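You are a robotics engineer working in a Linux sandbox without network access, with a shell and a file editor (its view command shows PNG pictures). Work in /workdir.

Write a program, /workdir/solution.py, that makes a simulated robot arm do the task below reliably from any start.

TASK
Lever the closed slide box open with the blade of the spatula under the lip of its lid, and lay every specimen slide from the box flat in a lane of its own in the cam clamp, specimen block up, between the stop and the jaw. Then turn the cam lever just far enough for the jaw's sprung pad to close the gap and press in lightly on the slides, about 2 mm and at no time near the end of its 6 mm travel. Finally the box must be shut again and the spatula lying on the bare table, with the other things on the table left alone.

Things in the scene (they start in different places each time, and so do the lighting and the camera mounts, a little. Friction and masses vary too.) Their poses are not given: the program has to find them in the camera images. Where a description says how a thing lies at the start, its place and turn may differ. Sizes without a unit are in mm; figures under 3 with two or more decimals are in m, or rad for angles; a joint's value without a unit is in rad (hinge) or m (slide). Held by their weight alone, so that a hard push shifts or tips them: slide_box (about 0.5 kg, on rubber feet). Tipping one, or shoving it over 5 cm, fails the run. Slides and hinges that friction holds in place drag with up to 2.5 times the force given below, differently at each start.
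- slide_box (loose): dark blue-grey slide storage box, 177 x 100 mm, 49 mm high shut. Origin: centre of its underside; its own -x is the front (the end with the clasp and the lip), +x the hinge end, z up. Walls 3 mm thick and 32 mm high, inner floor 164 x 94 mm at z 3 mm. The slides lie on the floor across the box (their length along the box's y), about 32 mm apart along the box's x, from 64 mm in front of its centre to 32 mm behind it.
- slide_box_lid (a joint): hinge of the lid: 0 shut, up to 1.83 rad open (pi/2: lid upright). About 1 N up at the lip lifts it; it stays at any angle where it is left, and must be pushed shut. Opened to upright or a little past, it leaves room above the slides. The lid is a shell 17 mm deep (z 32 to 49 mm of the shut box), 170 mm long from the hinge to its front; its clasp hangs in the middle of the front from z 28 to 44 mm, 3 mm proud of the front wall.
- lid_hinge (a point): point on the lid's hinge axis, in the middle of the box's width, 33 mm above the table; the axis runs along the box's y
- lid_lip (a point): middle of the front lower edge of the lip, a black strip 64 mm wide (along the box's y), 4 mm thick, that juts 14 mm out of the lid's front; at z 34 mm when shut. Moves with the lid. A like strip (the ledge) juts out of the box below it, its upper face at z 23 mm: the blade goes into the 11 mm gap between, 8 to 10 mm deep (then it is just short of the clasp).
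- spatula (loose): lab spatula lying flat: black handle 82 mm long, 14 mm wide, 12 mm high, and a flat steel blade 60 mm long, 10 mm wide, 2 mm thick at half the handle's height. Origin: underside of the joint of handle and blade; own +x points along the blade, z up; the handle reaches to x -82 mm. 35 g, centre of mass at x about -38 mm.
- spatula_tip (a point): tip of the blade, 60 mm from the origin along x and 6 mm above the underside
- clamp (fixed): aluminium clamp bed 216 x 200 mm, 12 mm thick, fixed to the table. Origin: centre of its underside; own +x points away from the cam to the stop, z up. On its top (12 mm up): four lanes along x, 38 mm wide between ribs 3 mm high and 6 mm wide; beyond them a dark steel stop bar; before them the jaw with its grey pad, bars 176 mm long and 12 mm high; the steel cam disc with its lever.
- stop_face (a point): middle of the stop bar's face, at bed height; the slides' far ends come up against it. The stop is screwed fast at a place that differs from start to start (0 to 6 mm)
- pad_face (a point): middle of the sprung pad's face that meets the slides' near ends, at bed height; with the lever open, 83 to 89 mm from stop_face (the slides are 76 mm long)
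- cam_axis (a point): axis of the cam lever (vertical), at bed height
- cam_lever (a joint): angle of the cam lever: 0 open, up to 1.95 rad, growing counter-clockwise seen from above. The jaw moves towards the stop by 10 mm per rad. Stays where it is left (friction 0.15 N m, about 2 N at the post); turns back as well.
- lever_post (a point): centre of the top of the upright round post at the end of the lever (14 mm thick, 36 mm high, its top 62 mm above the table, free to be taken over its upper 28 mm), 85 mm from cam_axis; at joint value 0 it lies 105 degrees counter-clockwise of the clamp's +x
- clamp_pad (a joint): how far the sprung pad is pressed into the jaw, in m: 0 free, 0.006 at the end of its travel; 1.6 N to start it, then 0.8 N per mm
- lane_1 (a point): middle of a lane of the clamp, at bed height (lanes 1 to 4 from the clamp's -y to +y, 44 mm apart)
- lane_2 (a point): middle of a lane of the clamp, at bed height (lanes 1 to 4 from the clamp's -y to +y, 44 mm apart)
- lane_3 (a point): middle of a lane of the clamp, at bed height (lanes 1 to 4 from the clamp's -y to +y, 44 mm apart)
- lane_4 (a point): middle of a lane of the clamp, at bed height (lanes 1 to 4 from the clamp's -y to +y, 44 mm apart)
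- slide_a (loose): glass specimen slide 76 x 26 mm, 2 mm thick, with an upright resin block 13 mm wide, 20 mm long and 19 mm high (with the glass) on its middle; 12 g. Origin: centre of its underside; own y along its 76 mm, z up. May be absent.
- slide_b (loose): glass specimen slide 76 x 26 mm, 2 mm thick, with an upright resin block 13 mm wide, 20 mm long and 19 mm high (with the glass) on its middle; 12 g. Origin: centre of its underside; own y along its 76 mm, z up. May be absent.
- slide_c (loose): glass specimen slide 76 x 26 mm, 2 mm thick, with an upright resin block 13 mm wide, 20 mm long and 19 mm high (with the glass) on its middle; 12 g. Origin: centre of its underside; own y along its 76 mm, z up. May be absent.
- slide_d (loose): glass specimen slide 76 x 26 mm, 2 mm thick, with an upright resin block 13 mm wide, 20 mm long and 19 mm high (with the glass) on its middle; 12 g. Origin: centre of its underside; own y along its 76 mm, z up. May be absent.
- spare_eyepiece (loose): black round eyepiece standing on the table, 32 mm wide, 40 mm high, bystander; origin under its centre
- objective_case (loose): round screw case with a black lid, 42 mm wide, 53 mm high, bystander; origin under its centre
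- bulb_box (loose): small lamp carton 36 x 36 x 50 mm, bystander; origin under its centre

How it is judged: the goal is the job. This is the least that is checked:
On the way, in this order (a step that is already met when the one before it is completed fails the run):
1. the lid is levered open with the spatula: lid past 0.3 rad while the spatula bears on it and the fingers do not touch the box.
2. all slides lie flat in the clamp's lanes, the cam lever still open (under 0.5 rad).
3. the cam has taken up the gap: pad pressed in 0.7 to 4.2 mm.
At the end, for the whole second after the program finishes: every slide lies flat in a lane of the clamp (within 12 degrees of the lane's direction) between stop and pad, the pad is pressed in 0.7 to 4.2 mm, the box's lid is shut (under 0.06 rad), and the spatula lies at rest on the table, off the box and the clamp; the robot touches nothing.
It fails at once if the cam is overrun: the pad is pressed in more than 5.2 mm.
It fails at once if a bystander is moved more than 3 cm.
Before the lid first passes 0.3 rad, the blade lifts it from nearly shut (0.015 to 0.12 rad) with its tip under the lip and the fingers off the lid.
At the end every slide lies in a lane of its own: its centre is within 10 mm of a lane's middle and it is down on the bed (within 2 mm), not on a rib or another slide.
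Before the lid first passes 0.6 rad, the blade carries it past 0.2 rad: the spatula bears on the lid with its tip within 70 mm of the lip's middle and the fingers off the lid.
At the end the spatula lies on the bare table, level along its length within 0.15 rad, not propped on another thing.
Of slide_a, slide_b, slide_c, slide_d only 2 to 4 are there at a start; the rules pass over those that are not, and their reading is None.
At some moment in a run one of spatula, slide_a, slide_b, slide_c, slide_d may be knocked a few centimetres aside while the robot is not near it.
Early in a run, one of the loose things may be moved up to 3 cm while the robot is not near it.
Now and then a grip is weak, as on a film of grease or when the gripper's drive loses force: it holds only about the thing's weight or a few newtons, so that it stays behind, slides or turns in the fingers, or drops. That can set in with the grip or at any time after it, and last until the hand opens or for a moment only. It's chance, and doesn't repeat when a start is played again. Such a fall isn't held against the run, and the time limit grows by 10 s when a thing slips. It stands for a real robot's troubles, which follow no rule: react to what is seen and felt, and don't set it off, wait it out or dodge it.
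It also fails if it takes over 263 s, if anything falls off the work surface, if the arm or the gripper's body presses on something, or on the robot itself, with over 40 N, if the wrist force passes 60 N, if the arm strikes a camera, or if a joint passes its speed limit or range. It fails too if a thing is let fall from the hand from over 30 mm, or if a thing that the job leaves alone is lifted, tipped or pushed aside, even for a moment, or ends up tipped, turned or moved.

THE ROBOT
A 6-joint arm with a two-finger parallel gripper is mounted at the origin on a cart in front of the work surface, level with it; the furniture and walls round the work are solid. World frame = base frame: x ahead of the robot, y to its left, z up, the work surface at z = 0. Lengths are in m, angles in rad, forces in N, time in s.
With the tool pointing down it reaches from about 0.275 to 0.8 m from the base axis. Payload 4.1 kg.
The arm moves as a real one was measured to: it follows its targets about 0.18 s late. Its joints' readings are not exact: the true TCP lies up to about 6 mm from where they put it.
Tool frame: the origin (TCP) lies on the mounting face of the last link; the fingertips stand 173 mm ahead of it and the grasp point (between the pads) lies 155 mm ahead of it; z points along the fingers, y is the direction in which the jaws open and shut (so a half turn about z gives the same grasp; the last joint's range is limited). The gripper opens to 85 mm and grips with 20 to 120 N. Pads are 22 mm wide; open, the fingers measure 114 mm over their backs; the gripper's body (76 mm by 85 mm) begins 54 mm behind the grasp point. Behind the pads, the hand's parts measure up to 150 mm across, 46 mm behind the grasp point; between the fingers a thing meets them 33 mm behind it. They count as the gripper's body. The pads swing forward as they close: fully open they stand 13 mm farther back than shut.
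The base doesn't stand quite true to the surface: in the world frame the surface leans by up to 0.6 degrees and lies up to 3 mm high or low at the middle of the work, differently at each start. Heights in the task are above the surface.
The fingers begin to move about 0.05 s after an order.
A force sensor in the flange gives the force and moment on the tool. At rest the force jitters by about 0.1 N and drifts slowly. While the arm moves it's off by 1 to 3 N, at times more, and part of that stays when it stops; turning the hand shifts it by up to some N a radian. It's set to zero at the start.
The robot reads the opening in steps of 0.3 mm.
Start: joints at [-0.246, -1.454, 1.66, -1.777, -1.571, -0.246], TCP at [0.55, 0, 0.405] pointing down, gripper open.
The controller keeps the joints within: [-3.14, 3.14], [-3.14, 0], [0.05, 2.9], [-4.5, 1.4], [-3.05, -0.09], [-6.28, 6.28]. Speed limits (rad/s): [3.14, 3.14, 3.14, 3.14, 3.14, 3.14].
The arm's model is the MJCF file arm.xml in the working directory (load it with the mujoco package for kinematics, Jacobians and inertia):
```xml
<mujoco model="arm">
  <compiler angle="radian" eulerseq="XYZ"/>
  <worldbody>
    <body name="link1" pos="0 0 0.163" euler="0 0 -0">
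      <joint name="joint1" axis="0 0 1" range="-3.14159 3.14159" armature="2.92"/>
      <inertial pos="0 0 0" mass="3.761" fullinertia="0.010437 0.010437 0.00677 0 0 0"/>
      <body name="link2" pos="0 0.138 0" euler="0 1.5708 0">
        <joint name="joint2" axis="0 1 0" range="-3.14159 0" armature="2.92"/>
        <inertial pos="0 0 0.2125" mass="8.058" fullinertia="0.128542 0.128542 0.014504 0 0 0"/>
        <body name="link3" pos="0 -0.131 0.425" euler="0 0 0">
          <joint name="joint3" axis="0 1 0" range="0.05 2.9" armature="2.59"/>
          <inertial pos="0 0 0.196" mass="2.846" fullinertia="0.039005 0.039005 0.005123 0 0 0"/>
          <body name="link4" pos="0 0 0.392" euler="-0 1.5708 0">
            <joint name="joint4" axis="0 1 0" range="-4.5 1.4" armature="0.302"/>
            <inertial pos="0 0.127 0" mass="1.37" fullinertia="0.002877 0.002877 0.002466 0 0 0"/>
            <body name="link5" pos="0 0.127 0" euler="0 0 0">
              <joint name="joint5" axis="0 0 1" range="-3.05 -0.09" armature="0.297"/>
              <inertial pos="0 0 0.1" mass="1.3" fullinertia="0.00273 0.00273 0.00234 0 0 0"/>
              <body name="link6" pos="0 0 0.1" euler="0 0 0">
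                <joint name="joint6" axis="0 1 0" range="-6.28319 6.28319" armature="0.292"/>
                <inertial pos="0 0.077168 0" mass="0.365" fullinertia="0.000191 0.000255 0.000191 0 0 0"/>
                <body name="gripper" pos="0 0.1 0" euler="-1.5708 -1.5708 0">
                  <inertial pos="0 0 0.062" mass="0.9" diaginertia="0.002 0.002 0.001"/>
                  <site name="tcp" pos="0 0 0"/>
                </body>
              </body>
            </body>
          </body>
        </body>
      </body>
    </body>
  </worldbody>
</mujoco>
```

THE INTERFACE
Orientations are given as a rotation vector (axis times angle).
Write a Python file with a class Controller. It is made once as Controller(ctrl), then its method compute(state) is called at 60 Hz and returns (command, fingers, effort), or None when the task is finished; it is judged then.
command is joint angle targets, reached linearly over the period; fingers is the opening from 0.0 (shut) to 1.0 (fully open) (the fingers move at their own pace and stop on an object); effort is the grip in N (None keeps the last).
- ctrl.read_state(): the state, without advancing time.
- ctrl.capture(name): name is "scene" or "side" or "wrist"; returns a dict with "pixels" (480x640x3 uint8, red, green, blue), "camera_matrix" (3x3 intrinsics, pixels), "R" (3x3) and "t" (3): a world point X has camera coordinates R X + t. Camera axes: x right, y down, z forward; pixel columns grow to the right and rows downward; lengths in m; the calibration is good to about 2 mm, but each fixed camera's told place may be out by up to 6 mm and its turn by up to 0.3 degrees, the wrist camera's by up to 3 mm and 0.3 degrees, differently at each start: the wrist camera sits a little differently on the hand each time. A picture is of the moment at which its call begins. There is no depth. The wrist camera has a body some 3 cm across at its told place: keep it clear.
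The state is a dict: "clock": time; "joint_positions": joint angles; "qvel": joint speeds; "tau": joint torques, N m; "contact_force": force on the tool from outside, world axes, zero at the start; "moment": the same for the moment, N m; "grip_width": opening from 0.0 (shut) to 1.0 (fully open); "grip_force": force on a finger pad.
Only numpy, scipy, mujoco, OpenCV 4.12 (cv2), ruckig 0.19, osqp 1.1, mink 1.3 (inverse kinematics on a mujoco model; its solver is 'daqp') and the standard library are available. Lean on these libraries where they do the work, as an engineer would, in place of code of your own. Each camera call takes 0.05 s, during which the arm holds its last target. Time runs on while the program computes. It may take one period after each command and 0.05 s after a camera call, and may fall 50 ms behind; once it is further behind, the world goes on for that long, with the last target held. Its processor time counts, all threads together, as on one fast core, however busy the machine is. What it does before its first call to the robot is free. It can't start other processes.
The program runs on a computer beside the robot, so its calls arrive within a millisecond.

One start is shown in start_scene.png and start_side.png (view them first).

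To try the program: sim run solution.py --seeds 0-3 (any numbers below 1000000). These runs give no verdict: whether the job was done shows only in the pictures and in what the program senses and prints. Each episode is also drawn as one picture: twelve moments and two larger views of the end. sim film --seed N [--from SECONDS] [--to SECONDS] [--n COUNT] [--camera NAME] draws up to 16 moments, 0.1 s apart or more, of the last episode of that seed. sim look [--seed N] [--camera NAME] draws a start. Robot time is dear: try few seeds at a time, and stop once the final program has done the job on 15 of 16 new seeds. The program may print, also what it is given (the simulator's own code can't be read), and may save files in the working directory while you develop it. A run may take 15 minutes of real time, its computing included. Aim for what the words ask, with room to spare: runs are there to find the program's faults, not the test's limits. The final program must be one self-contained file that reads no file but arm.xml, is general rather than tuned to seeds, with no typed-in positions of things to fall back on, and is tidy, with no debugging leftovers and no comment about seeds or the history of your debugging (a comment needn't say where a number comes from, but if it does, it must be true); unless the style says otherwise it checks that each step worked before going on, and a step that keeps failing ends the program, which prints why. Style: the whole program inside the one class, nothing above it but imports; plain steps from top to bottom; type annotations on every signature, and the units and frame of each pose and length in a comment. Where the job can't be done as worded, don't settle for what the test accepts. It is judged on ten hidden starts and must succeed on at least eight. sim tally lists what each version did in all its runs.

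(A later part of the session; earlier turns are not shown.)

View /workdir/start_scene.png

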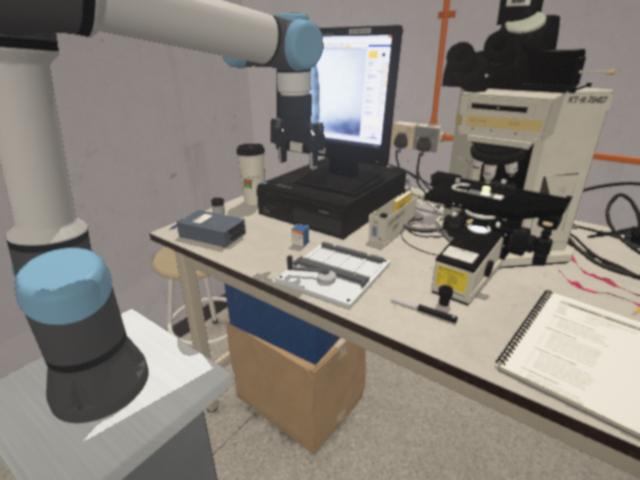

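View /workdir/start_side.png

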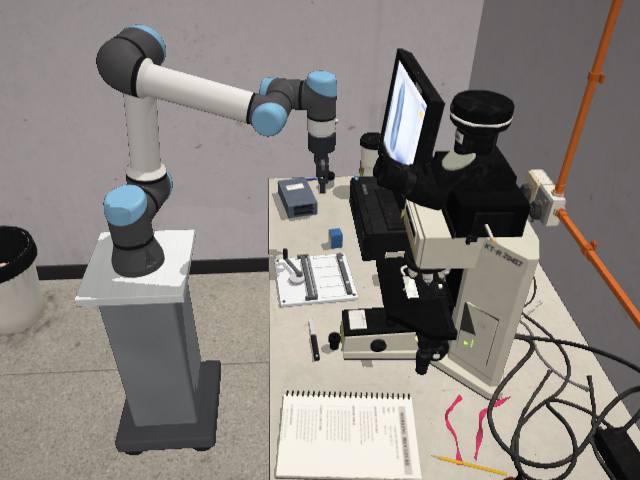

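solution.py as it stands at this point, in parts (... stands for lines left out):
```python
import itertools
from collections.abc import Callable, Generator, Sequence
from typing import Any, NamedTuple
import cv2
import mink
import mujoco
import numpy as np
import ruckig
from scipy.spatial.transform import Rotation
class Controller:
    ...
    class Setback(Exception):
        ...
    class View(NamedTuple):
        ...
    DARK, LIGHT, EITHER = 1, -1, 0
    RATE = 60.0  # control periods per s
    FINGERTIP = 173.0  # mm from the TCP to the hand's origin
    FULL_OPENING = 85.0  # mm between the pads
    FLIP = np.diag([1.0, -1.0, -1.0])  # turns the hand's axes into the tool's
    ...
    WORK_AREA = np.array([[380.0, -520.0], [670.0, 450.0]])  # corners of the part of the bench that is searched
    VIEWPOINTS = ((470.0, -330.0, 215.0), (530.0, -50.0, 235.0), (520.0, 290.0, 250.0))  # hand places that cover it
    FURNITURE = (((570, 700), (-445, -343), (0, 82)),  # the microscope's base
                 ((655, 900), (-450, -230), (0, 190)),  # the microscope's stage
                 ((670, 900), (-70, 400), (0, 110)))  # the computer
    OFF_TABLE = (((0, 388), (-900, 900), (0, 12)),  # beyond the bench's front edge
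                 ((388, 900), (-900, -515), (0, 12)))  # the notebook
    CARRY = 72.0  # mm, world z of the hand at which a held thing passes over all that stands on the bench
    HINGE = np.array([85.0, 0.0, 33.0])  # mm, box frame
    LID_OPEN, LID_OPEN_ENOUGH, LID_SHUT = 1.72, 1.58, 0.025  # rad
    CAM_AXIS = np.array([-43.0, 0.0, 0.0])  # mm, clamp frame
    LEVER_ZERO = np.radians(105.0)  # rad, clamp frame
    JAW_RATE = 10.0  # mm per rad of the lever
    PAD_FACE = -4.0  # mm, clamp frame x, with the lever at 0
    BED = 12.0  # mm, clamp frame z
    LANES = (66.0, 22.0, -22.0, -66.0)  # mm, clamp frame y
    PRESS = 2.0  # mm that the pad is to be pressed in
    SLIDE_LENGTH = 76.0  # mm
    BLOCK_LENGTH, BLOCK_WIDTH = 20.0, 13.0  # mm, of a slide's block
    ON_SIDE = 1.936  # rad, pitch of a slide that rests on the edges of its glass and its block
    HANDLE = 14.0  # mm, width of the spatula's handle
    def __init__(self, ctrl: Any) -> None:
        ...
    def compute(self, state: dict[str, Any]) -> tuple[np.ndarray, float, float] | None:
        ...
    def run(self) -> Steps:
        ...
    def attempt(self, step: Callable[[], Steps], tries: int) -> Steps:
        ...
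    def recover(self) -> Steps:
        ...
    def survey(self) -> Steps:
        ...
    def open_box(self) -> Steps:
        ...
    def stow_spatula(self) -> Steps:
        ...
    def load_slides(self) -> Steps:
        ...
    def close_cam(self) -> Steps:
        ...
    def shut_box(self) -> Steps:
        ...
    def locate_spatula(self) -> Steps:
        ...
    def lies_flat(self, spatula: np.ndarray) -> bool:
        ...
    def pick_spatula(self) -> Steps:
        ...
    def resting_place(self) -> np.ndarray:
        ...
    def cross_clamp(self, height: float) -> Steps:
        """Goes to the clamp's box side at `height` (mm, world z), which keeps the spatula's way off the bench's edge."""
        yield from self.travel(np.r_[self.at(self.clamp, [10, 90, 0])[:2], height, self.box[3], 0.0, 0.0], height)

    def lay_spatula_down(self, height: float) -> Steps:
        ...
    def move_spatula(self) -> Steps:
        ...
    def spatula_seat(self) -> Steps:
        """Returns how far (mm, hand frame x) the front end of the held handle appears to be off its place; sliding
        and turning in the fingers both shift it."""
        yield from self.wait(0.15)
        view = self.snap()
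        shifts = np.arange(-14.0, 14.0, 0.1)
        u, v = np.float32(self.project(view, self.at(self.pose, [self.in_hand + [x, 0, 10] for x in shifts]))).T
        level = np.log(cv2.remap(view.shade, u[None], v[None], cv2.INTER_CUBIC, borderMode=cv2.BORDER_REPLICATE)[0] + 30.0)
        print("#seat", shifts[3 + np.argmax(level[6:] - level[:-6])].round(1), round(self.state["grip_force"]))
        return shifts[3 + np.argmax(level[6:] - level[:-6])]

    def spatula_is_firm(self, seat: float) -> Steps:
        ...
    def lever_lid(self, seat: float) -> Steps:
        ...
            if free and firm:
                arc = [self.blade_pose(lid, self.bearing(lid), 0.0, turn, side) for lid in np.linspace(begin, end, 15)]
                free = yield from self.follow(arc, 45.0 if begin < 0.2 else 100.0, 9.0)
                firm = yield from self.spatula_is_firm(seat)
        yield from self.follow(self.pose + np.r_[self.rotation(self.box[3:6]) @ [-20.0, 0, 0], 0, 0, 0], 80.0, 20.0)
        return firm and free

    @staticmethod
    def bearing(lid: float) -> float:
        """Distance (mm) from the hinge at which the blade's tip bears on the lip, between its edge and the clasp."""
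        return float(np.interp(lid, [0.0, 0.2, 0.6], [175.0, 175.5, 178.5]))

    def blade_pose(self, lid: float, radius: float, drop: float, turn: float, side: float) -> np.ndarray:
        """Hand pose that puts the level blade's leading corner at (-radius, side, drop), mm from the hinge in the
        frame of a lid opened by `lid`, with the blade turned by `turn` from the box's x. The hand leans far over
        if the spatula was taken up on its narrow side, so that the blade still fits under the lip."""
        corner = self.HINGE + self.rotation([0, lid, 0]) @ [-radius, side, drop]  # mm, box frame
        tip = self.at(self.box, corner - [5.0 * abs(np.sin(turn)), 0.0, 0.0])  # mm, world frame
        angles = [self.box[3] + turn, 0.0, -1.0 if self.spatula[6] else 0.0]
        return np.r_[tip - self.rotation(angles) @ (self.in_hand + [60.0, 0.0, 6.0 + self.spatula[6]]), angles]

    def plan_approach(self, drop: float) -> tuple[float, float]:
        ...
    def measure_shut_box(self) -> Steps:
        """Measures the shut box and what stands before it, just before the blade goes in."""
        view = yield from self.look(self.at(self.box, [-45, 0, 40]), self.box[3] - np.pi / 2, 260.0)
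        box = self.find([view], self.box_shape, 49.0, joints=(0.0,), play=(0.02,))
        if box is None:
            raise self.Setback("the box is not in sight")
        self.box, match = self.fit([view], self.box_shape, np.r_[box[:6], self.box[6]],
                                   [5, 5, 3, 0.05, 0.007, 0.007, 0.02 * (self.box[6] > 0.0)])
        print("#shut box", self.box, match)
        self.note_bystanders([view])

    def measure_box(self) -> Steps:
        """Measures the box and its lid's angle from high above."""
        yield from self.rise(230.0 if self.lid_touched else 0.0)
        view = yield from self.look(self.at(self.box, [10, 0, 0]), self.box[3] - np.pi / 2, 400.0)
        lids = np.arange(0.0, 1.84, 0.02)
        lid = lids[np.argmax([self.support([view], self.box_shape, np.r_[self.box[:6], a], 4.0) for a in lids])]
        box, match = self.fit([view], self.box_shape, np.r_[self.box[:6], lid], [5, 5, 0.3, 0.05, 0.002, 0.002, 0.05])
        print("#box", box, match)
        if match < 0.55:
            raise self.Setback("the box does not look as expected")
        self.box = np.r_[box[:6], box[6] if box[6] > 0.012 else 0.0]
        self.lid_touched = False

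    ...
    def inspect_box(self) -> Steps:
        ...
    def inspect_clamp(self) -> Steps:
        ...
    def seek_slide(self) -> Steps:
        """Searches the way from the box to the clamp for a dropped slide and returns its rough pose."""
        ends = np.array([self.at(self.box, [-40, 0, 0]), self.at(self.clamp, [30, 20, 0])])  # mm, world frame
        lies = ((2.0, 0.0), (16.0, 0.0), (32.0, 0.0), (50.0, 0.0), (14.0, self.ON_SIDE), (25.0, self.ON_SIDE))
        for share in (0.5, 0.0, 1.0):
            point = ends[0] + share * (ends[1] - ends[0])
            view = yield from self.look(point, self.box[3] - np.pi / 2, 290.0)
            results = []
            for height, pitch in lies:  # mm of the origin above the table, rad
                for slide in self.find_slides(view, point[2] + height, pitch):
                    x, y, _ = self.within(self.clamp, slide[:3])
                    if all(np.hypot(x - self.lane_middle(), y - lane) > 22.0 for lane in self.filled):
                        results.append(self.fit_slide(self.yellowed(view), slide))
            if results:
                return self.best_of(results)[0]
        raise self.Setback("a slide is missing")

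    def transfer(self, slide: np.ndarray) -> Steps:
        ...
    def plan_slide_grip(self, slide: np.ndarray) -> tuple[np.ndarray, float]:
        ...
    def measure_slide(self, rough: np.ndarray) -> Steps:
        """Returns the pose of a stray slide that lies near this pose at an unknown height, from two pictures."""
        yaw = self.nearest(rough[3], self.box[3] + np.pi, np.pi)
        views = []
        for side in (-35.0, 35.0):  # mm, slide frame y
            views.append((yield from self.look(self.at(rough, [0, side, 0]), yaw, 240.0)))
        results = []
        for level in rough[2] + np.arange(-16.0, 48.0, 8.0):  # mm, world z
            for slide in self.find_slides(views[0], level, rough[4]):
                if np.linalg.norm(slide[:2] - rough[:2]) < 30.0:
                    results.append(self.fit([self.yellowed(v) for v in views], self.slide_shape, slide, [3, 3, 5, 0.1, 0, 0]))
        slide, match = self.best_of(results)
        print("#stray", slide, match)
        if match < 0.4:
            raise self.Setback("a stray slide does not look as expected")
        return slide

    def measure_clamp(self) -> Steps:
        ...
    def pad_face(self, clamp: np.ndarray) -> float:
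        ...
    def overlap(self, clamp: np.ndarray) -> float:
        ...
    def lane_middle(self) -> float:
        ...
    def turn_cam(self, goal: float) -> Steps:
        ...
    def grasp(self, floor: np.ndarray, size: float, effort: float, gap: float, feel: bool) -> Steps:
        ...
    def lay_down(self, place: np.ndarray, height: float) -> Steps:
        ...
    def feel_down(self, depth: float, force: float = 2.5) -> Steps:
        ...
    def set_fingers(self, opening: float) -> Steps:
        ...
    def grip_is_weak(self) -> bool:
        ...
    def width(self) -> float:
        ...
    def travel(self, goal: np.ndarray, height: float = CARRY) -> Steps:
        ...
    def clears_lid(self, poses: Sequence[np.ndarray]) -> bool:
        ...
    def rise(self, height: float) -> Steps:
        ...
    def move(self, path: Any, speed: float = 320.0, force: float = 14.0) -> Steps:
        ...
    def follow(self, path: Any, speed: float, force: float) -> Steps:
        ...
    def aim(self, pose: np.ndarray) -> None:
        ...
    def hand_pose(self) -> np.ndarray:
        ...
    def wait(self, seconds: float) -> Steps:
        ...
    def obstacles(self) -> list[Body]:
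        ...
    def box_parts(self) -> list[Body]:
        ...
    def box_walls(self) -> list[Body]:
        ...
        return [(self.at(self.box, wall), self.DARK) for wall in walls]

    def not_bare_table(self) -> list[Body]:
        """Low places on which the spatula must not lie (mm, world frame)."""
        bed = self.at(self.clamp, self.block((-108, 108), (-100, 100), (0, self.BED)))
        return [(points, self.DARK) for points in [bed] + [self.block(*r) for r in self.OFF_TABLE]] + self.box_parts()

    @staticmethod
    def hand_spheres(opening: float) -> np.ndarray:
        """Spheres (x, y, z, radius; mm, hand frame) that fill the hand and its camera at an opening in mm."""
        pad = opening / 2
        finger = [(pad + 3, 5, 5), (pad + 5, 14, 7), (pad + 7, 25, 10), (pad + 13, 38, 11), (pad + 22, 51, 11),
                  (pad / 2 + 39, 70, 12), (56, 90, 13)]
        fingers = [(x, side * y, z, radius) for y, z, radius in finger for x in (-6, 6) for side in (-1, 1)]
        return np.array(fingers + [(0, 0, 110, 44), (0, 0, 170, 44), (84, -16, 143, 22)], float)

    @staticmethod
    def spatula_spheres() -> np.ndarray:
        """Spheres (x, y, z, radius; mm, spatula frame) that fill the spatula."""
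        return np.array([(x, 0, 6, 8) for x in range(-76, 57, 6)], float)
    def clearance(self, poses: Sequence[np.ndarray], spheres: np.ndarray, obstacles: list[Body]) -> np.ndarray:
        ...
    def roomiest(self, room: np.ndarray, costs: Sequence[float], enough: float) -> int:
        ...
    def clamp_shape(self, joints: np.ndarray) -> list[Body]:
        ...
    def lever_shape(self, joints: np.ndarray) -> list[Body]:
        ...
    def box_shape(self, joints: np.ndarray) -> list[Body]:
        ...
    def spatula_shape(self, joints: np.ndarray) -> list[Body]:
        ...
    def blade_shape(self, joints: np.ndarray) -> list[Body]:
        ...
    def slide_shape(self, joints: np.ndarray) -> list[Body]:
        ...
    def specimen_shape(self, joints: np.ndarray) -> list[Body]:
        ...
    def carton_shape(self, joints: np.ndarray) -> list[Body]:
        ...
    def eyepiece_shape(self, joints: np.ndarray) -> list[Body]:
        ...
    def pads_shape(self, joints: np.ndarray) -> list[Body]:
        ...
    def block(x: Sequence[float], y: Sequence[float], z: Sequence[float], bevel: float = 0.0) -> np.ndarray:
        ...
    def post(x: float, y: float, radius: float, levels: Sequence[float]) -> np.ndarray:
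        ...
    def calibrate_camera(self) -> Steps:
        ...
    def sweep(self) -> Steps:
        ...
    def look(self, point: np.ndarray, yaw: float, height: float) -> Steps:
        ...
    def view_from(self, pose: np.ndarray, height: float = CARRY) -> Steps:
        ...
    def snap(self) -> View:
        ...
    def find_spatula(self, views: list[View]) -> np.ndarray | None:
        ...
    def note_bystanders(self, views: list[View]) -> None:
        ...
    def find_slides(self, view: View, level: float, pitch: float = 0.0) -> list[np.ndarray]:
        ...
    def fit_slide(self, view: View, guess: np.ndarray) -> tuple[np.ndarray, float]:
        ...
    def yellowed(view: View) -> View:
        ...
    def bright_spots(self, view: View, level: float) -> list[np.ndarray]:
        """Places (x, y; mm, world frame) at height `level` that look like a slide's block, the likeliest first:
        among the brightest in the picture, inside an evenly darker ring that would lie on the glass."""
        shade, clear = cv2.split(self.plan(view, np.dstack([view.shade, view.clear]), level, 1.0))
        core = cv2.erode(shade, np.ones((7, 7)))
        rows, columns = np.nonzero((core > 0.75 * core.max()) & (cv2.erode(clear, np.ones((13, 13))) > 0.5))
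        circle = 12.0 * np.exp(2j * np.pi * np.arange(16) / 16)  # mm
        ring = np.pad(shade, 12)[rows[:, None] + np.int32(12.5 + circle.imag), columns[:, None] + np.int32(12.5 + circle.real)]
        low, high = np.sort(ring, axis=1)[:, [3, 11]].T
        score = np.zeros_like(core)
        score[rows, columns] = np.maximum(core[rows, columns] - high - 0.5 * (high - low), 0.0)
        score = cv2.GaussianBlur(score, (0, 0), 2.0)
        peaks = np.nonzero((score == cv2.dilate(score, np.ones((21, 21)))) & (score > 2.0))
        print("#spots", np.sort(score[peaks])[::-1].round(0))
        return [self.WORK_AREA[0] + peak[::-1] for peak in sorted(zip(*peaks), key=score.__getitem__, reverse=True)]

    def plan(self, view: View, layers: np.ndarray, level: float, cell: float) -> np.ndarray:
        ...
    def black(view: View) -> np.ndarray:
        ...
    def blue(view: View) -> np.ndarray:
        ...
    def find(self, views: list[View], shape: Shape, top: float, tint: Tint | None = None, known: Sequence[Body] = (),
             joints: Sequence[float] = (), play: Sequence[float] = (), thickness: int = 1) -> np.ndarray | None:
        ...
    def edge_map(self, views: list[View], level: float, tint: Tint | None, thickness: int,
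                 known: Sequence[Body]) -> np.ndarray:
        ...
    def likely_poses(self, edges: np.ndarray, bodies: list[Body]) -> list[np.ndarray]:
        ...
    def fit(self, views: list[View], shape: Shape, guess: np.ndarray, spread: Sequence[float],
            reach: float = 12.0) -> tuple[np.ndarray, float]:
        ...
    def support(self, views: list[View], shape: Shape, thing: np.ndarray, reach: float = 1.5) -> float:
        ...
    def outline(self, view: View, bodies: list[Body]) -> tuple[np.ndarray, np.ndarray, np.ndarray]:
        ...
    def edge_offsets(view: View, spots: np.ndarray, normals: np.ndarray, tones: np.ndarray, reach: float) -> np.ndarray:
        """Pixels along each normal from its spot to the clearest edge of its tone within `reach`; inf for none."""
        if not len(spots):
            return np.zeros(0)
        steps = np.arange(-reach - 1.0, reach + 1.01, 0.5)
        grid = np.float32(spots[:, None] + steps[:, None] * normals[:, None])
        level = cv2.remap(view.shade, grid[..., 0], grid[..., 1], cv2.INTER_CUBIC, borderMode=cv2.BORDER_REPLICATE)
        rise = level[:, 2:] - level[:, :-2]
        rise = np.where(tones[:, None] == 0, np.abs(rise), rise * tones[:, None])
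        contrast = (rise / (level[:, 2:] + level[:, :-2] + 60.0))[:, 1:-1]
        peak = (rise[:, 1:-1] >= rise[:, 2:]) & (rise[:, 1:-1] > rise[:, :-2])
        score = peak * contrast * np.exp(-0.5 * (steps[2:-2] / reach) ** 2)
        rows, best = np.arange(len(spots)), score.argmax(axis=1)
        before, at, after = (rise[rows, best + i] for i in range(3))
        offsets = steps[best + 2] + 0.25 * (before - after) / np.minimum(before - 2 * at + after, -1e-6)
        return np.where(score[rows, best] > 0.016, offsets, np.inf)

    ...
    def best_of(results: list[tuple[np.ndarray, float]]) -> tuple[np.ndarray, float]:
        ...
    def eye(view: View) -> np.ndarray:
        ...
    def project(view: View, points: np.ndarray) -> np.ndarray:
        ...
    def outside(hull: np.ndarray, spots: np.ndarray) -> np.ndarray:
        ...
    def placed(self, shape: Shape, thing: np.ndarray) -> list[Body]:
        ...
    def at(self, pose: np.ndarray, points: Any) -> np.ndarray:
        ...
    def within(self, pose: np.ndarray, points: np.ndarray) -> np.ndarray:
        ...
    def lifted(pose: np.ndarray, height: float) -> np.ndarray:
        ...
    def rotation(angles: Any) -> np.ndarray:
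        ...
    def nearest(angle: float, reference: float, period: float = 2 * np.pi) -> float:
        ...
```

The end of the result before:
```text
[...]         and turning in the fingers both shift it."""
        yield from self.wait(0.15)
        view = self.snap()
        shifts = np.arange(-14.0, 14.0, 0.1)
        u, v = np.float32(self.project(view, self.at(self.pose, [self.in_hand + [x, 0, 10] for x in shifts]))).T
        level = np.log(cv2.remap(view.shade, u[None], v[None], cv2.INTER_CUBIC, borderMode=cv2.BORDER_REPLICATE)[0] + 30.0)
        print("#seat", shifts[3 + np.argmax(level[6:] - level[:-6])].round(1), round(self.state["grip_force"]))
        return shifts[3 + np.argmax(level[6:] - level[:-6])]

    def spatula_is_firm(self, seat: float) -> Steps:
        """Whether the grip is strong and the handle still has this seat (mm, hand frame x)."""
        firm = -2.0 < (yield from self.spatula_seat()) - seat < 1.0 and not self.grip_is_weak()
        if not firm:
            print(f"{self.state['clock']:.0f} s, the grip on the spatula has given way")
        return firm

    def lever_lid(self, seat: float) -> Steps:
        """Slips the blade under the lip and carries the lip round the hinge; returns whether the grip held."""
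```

```bash
cd /workdir && python - <<'E'
import re
s=open('solution.py').read()
def rep(a,b,n=1):
    global s
    assert s.count(a)==n,(s.count(a),a)
    s=s.replace(a,b)
def between(a,b,new):
    global s
    i=s.index(a); j=s.index(b,i); s=s[:i]+new+s[j:]
between('''        self.box, match = self.fit([view], self.box_shape, np.r_[box[:6], self.box[6]],''','''        self.note_bystanders([view])''','''        spread = [5, 5, 3, 0.05, 0.007, 0.007, 0.02 * (self.box[6] > 0.0)]
        box, match = self.fit([view], self.box_shape, np.r_[box[:6], self.box[6]], spread)
        print("#shut box", box, match)
        if match < 0.55:
            raise self.Setback("the box does not look as expected")
        self.box = box
''')
between('''        lid = lids[np.argmax([self.support([view], self.box_shape''','''        print("#box"''','''        results = []
        for shove in (0.0, 12.0, 24.0):  # mm, box frame x, that the blade may have pushed it
            pose = np.r_[self.at(self.box, [shove, 0, 0]), self.box[3:6]]
            lid = lids[np.argmax([self.support([view], self.box_shape, np.r_[pose, angle], 4.0) for angle in lids])]
            results.append(self.fit([view], self.box_shape, np.r_[pose, lid], [5, 5, 0.3, 0.05, 0.002, 0.002, 0.05]))
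            if results[-1][1] > 0.75:
                break
        box, match = self.best_of(results)
''')
rep('''"""Goes to the clamp's box side at `height` (mm, world z), which keeps the spatula's way off the bench's edge."""''','''"""Goes over the clamp at `height` (mm, world z), a waypoint that keeps the spatula off the bench's edge."""''')
rep('''        u, v = np.float32(self.project(view, self.at(self.pose, [self.in_hand + [x, 0, 10] for x in shifts]))).T
        level = np.log(cv2.remap(view.shade, u[None], v[None], cv2.INTER_CUBIC, borderMode=cv2.BORDER_REPLICATE)[0] + 30.0)
''','''        line = self.at(self.pose, [self.in_hand + [x, 0, 10] for x in shifts])  # mm, world frame
        level = np.log(self.sample(view, self.project(view, line)[None])[0] + 30.0)
''')
rep('''        grid = np.float32(spots[:, None] + steps[:, None] * normals[:, None])
        level = cv2.remap(view.shade, grid[..., 0], grid[..., 1], cv2.INTER_CUBIC, borderMode=cv2.BORDER_REPLICATE)
''','''        level = self.sample(view, spots[:, None] + steps[:, None] * normals[:, None])
''')
rep('''    @staticmethod
    def edge_offsets(view: View, spots: np.ndarray, normals: np.ndarray, tones: np.ndarray, reach: float) -> np.ndarray:''','''    def edge_offsets(self, view: View, spots: np.ndarray, normals: np.ndarray, tones: np.ndarray,
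                     reach: float) -> np.ndarray:''')
rep('''    @staticmethod
    def best_of(''','''    @staticmethod
    def sample(view: View, grid: np.ndarray) -> np.ndarray:
        """The picture's shade at a grid of (column, row) pixels."""
        grid = np.float32(grid)
        return cv2.remap(view.shade, grid[..., 0], grid[..., 1], cv2.INTER_CUBIC, borderMode=cv2.BORDER_REPLICATE)

    @staticmethod
    def best_of(''')
rep('''        circle = 12.0 * np.exp(2j * np.pi * np.arange(16) / 16)  # mm
        ring = np.pad(shade, 12)[rows[:, None] + np.int32(12.5 + circle.imag), columns[:, None] + np.int32(12.5 + circle.real)]
''','''        circle = 12.5 + 12.5j + 12.0 * np.exp(2j * np.pi * np.arange(16) / 16)  # mm, in the padded plan
        ring = np.pad(shade, 12)[rows[:, None] + np.int32(circle.imag), columns[:, None] + np.int32(circle.real)]
''')
rep('''        results = []
        for level in rough[2] + np.arange(-16.0, 48.0, 8.0):  # mm, world z
''','''        results, yellowed = [], [self.yellowed(view) for view in views]
        for level in rough[2] + np.arange(-16.0, 48.0, 8.0):  # mm, world z
''')
rep("self.fit([self.yellowed(v) for v in views], self.slide_shape","self.fit(yellowed, self.slide_shape")
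open('dbg.py','w').write(s)
s=re.sub(r'\n *print\("#[^\n]*','',s)
open('solution.py','w').write(s)
E
awk 'length>120{print FILENAME": "FNR": "length}' solution.py; grep -n 'print(' solution.py; python -m pyflakes solution.py 2>&1 | head; python -c "import solution"; sed -n 318,560p solution.py
```

```text
104:            print(f"Gave up: {reason}")
123:        print(f"Done: {self.slide_count} slides clamped, pad pressed in {self.clamp[8]:.1f} mm, "
135:                print(f"{self.state['clock']:.0f} s, {failure}")
323:            print(f"{self.state['clock']:.0f} s, the grip on the spatula has given way")

    def spatula_is_firm(self, seat: float) -> Steps:
        """Whether the grip is strong and the handle still has this seat (mm, hand frame x)."""
        firm = -2.0 < (yield from self.spatula_seat()) - seat < 1.0 and not self.grip_is_weak()
        if not firm:
            print(f"{self.state['clock']:.0f} s, the grip on the spatula has given way")
        return firm

    def lever_lid(self, seat: float) -> Steps:
        """Slips the blade under the lip and carries the lip round the hinge; returns whether the grip held."""
        start = self.box[6]
        drop = -4.5 if start < 0.1 else -8.0  # mm, lid frame z: the blade's middle below its place when bearing
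        turn, side = self.plan_approach(drop)
        outside = self.blade_pose(start, 192.0, drop, turn, side)
        yield from self.travel(self.lifted(outside, 14.0), self.CARRY + 5.0)
        firm = yield from self.spatula_is_firm(seat)
        if not firm:
            return False
        yield from self.move(outside, 40.0, 6.0)
        self.lid_touched = True
        free = yield from self.follow(self.blade_pose(start, self.bearing(start), drop, turn, side), 25.0, 5.0)
        stops = [start] + [lid for lid in (0.25, 0.65, 1.15, self.LID_OPEN) if lid > start + 0.1]
        for begin, end in itertools.pairwise(stops):
            if free and firm:
                arc = [self.blade_pose(lid, self.bearing(lid), 0.0, turn, side) for lid in np.linspace(begin, end, 15)]
                free = yield from self.follow(arc, 45.0 if begin < 0.2 else 100.0, 9.0)
                firm = yield from self.spatula_is_firm(seat)
        yield from self.follow(self.pose + np.r_[self.rotation(self.box[3:6]) @ [-20.0, 0, 0], 0, 0, 0], 80.0, 20.0)
        return firm and free

    @staticmethod
    def bearing(lid: float) -> float:
        """Distance (mm) from the hinge at which the blade's tip bears on the lip, between its edge and the clasp."""
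        return float(np.interp(lid, [0.0, 0.2, 0.6], [175.0, 175.5, 178.5]))

    def blade_pose(self, lid: float, radius: float, drop: float, turn: float, side: float) -> np.ndarray:
        """Hand pose that puts the level blade's leading corner at (-radius, side, drop), mm from the hinge in the
        frame of a lid opened by `lid`, with the blade turned by `turn` from the box's x. The hand leans far over
        if the spatula was taken up on its narrow side, so that the blade still fits under the lip."""
        corner = self.HINGE + self.rotation([0, lid, 0]) @ [-radius, side, drop]  # mm, box frame
        tip = self.at(self.box, corner - [5.0 * abs(np.sin(turn)), 0.0, 0.0])  # mm, world frame
        angles = [self.box[3] + turn, 0.0, -1.0 if self.spatula[6] else 0.0]
        return np.r_[tip - self.rotation(angles) @ (self.in_hand + [60.0, 0.0, 6.0 + self.spatula[6]]), angles]

    def plan_approach(self, drop: float) -> tuple[float, float]:
        """Turn (rad) and place along the lip (mm, box frame y) of the straightest approach that has room."""
        options = list(itertools.product(np.radians(np.arange(-65, 66, 5)), (-20.0, -10.0, 0.0, 10.0, 20.0)))
        spheres = np.vstack([self.hand_spheres(self.HANDLE), self.spatula_spheres() + np.r_[self.in_hand, 0.0]])
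        room = np.min([self.clearance([self.blade_pose(self.box[6], radius, drop, *option) for option in options],
                                      spheres, self.obstacles()) for radius in (175.0, 195.0)], axis=0)
        best = self.roomiest(room, [8.0 * abs(turn) + 0.1 * abs(side) for turn, side in options], 14.0)
        return options[best]

    def measure_shut_box(self) -> Steps:
        """Measures the shut box and what stands before it, just before the blade goes in."""
        view = yield from self.look(self.at(self.box, [-45, 0, 40]), self.box[3] - np.pi / 2, 260.0)
        box = self.find([view], self.box_shape, 49.0, joints=(0.0,), play=(0.02,))
        if box is None:
            raise self.Setback("the box is not in sight")
        spread = [5, 5, 3, 0.05, 0.007, 0.007, 0.02 * (self.box[6] > 0.0)]
        box, match = self.fit([view], self.box_shape, np.r_[box[:6], self.box[6]], spread)
        if match < 0.55:
            raise self.Setback("the box does not look as expected")
        self.box = box
        self.note_bystanders([view])

    def measure_box(self) -> Steps:
        """Measures the box and its lid's angle from high above."""
        yield from self.rise(230.0 if self.lid_touched else 0.0)
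        view = yield from self.look(self.at(self.box, [10, 0, 0]), self.box[3] - np.pi / 2, 400.0)
        lids = np.arange(0.0, 1.84, 0.02)
        results = []
        for shove in (0.0, 12.0, 24.0):  # mm, box frame x, that the blade may have pushed it
            pose = np.r_[self.at(self.box, [shove, 0, 0]), self.box[3:6]]
            lid = lids[np.argmax([self.support([view], self.box_shape, np.r_[pose, angle], 4.0) for angle in lids])]
            results.append(self.fit([view], self.box_shape, np.r_[pose, lid], [5, 5, 0.3, 0.05, 0.002, 0.002, 0.05]))
            if results[-1][1] > 0.75:
                break
        box, match = self.best_of(results)
        if match < 0.55:
            raise self.Setback("the box does not look as expected")
        self.box = np.r_[box[:6], box[6] if box[6] > 0.012 else 0.0]
        self.lid_touched = False

    # ---------------------------------------------------------------- the slides and the clamp

    def inspect_box(self) -> Steps:
        """Returns the poses of the slides in the open box, the foremost first. A box that seems empty is looked at
        from a second place."""
        for spot, height in (([-15, 0, 10], 255.0), ([-45, -10, 10], 280.0)):  # mm, box frame; mm above it
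            view = yield from self.look(self.at(self.box, spot), self.box[3] - np.pi / 2, height)
            slides = self.find_slides(view, self.box[2] + 3.0)
            places = self.within(self.box, np.reshape(slides, (-1, 6))[:, :3])  # mm, box frame
            inside = [slides[i] for i in np.argsort(places[:, 0]) if np.all(np.abs(places[i, :2]) < [85.0, 50.0])]
            if inside:
                break
        return inside

    def inspect_clamp(self) -> Steps:
        """Notes the lanes in which a slide lies well; returns the poses of the other slides in sight. If a slide
        seems to have gone, the clamp is looked at from a second place."""
        level = self.clamp[2] + self.BED  # mm, world z
        slides = self.find_slides((yield from self.measure_clamp()), level)
        if len(slides) < len(self.filled):
            view = yield from self.look(self.at(self.clamp, [45, 0, self.BED]), self.clamp[3] - np.pi / 2, 270.0)
            slides += [slide for slide in self.find_slides(view, level)
                       if all(np.linalg.norm(slide[:2] - other[:2]) > 15.0 for other in slides)]
        self.filled, strays = set(), []
        for slide in slides:
            x, y, _ = self.within(self.clamp, slide[:3])
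            lane = self.LANES[np.argmin(np.abs(np.subtract(self.LANES, y)))]
            askew = abs(self.nearest(slide[3] - self.clamp[3] - np.pi / 2, 0.0, np.pi))  # rad
            end_room = max((self.clamp[6] - self.pad_face(self.clamp) - self.SLIDE_LENGTH) / 2, 0.0)  # mm
            if abs(y - lane) + 33.0 * askew < 7.0 and askew < 0.14 and abs(x - self.lane_middle()) < end_room + 2.0:
                self.filled.add(lane)
            else:
                strays.append(slide)
        return strays

    def seek_slide(self) -> Steps:
        """Searches the way from the box to the clamp for a dropped slide and returns its rough pose."""
        ends = np.array([self.at(self.box, [-40, 0, 0]), self.at(self.clamp, [30, 20, 0])])  # mm, world frame
        lies = ((2.0, 0.0), (16.0, 0.0), (32.0, 0.0), (50.0, 0.0), (14.0, self.ON_SIDE), (25.0, self.ON_SIDE))
        for share in (0.5, 0.0, 1.0):
            point = ends[0] + share * (ends[1] - ends[0])
            view = yield from self.look(point, self.box[3] - np.pi / 2, 290.0)
            results = []
            for height, pitch in lies:  # mm of the origin above the table, rad
                for slide in self.find_slides(view, point[2] + height, pitch):
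                    x, y, _ = self.within(self.clamp, slide[:3])
                    if all(np.hypot(x - self.lane_middle(), y - lane) > 22.0 for lane in self.filled):
                        results.append(self.fit_slide(self.yellowed(view), slide))
            if results:
                return self.best_of(results)[0]
        raise self.Setback("a slide is missing")

    def transfer(self, slide: np.ndarray) -> Steps:
        """Takes the slide in this pose by its block and lays it in a free lane. One that lay on its side is set down
        on the edge of its glass, leaning so far that it falls flat."""
        x, y, _ = self.within(self.box, slide[:3])
        on_box_floor = abs(x) < 76.0 and abs(y) < 38.0 and slide[2] < self.box[2] + 10.0
        if not on_box_floor:
            slide = yield from self.measure_slide(slide)
        floor, turn = self.plan_slide_grip(slide)
        self.rest = self.lifted(floor, 3.0)
        yield from self.grasp(floor, self.BLOCK_WIDTH if turn else self.BLOCK_LENGTH, 25.0, 3.0, feel=not on_box_floor)
        lane = next((lane for lane in self.LANES if lane not in self.filled), self.LANES[0])
        beside, above, pitch = (-27.0, 19.0, -0.8) if slide[4] else (0.0, self.rest[2] - slide[2], floor[4])  # mm, rad
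        place = self.at(self.clamp, [self.lane_middle(), lane + beside, self.BED + above])  # mm, world frame
        yield from self.lay_down(np.r_[place, self.clamp[3] - np.pi / 2 + turn, pitch, 0.0], self.CARRY + 5.0)
        self.filled.add(lane)

    def plan_slide_grip(self, slide: np.ndarray) -> tuple[np.ndarray, float]:
        """The hand pose with the fingertips at the foot of a slide's block that has room, leaning if it must, and its
        turn (rad): 0 takes the block by its ends, a quarter turn by its sides."""
        if slide[4]:
            foot, yaw, options = self.at(slide, [5.3, 0.0, 22.4]), slide[3], [(0.0, 0.0)]  # mm, world frame
        else:
            foot, yaw = self.at(slide, [0.0, 0.0, 2.0]), self.nearest(slide[3], self.box[3] + np.pi, np.pi)
            options = list(itertools.product((0.0, -np.pi / 2), np.linspace(-0.45, 0.45, 13)))  # turn, lean
        poses = [np.r_[foot + [0.0, 0.0, 11.0 * abs(lean)], yaw + turn, lean, 0.0] for turn, lean in options]
        spheres = self.hand_spheres(self.BLOCK_LENGTH + 10.0)
        spheres = spheres[spheres[:, 2] > 20.0]
        _, ledge, *lid = self.box_parts()
        room = np.minimum(self.clearance(poses, spheres, self.obstacles() + lid),
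                          self.clearance(poses, spheres, self.box_walls() + [ledge]) + 9.0)  # these may come closer
        best = self.roomiest(room, [10.0 * abs(lean) + 5.0 * abs(turn) for turn, lean in options], 6.0)
        return poses[best], options[best][0]

    def measure_slide(self, rough: np.ndarray) -> Steps:
        """Returns the pose of a stray slide that lies near this pose at an unknown height, from two pictures."""
        yaw = self.nearest(rough[3], self.box[3] + np.pi, np.pi)
        views = []
        for side in (-35.0, 35.0):  # mm, slide frame y
            views.append((yield from self.look(self.at(rough, [0, side, 0]), yaw, 240.0)))
        results, yellowed = [], [self.yellowed(view) for view in views]
        for level in rough[2] + np.arange(-16.0, 48.0, 8.0):  # mm, world z
            for slide in self.find_slides(views[0], level, rough[4]):
                if np.linalg.norm(slide[:2] - rough[:2]) < 30.0:
                    results.append(self.fit(yellowed, self.slide_shape, slide, [3, 3, 5, 0.1, 0, 0]))
        slide, match = self.best_of(results)
        if match < 0.4:
            raise self.Setback("a stray slide does not look as expected")
        return slide

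    def measure_clamp(self) -> Steps:
        """Measures the clamp, its stop, its lever and its pad; returns the picture."""
        view = yield from self.look(self.at(self.clamp, [10, 5, self.BED]), self.clamp[3] - np.pi / 2, 305.0)
        clamp, _ = self.fit([view], self.clamp_shape, self.clamp, [5, 5, 3, 0.05, 0.01, 0.01, 3, 0, 0])
        levers = np.arange(0.0, 1.96, 0.015)
        supports = [self.support([view], self.lever_shape, np.r_[clamp[:7], lever, 0.0], 2.0) for lever in levers]
        clamp[7] = levers[np.argmax(supports)]
        clamp[8] = max(self.overlap(clamp), 0.0)
        clamp, match = self.fit([view], self.clamp_shape, clamp, [2, 2, 2, 0.02, 0.005, 0.005, 2, 0.02, 1], 4.0)
        if match < 0.55 or max(supports) < 0.45:
            raise self.Setback("the clamp does not look as expected")
        self.clamp = clamp
        return view

    def pad_face(self, clamp: np.ndarray) -> float:
        """Where the pad's face would be if it were free (mm, clamp frame x)."""
        return self.PAD_FACE + self.JAW_RATE * clamp[7]

    def overlap(self, clamp: np.ndarray) -> float:
        """How far (mm) a slide against the stop presses the pad in; negative while there is a gap."""
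        return self.pad_face(clamp) + self.SLIDE_LENGTH - clamp[6]

    def lane_middle(self) -> float:
        """Halfway between pad and stop (mm, clamp frame x)."""
        return (self.pad_face(self.clamp) - self.clamp[8] + self.clamp[6]) / 2

    def turn_cam(self, goal: float) -> Steps:
        """Cages the lever's post between the pads, without gripping it, and leads the lever to this angle."""
        slack, flex = 1.2, 1.4  # mm between the post and either pad, and that the pushing finger gives
        arc = []
        for lever in np.linspace(self.clamp[7], goal + np.sign(goal - self.clamp[7]) * (slack + flex) / 85.0, 40):
            post = self.CAM_AXIS + self.rotation([self.LEVER_ZERO + lever, 0, 0]) @ [85.0, 0.0, 42.0]  # mm, clamp frame
            arc.append(np.r_[self.at(self.clamp, post), self.clamp[3] + self.LEVER_ZERO + lever - np.pi, 0.0, 0.0])
        self.opening, self.effort = 28.0, 20.0
        yield from self.travel(self.lifted(arc[0], 26.0))
        yield from self.move(arc[0], 25.0, 5.0)
        yield from self.set_fingers(14.0 + 2 * slack)
        yield from self.move(arc, 90.0, 14.0)
        yield from self.wait(0.3)
        yield from self.set_fingers(28.0)
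        yield from self.rise(self.CARRY)

    # ---------------------------------------------------------------- gripping

    def grasp(self, floor: np.ndarray, size: float, effort: float, gap: float, feel: bool) -> Steps:
        """Grips a thing `size` mm wide with `effort` N and lifts it. The fingertips stay `gap` mm above the hand
        pose `floor`, whose height is found by touch if `feel` is set."""
        self.opening, self.effort = size + 10.0, 20.0
        yield from self.travel(self.lifted(floor, 28.0))
        yield from self.set_fingers(size + 10.0)
        yield from self.move(self.lifted(floor, 5.0 if feel else gap), 17.0, 5.0)
        if feel and (yield from self.feel_down(8.0)):
            yield from self.follow(self.lifted(self.pose, gap), 20.0, 40.0)
        yield from self.set_fingers(0.0)
        width = self.width()
        if abs(width - size) > 3.0:
            yield from self.set_fingers(min(max(width, size) + 8.0, self.FULL_OPENING))
            raise self.Setback(f"the fingers closed to {width:.0f} mm, not to {size:.0f} mm")
```

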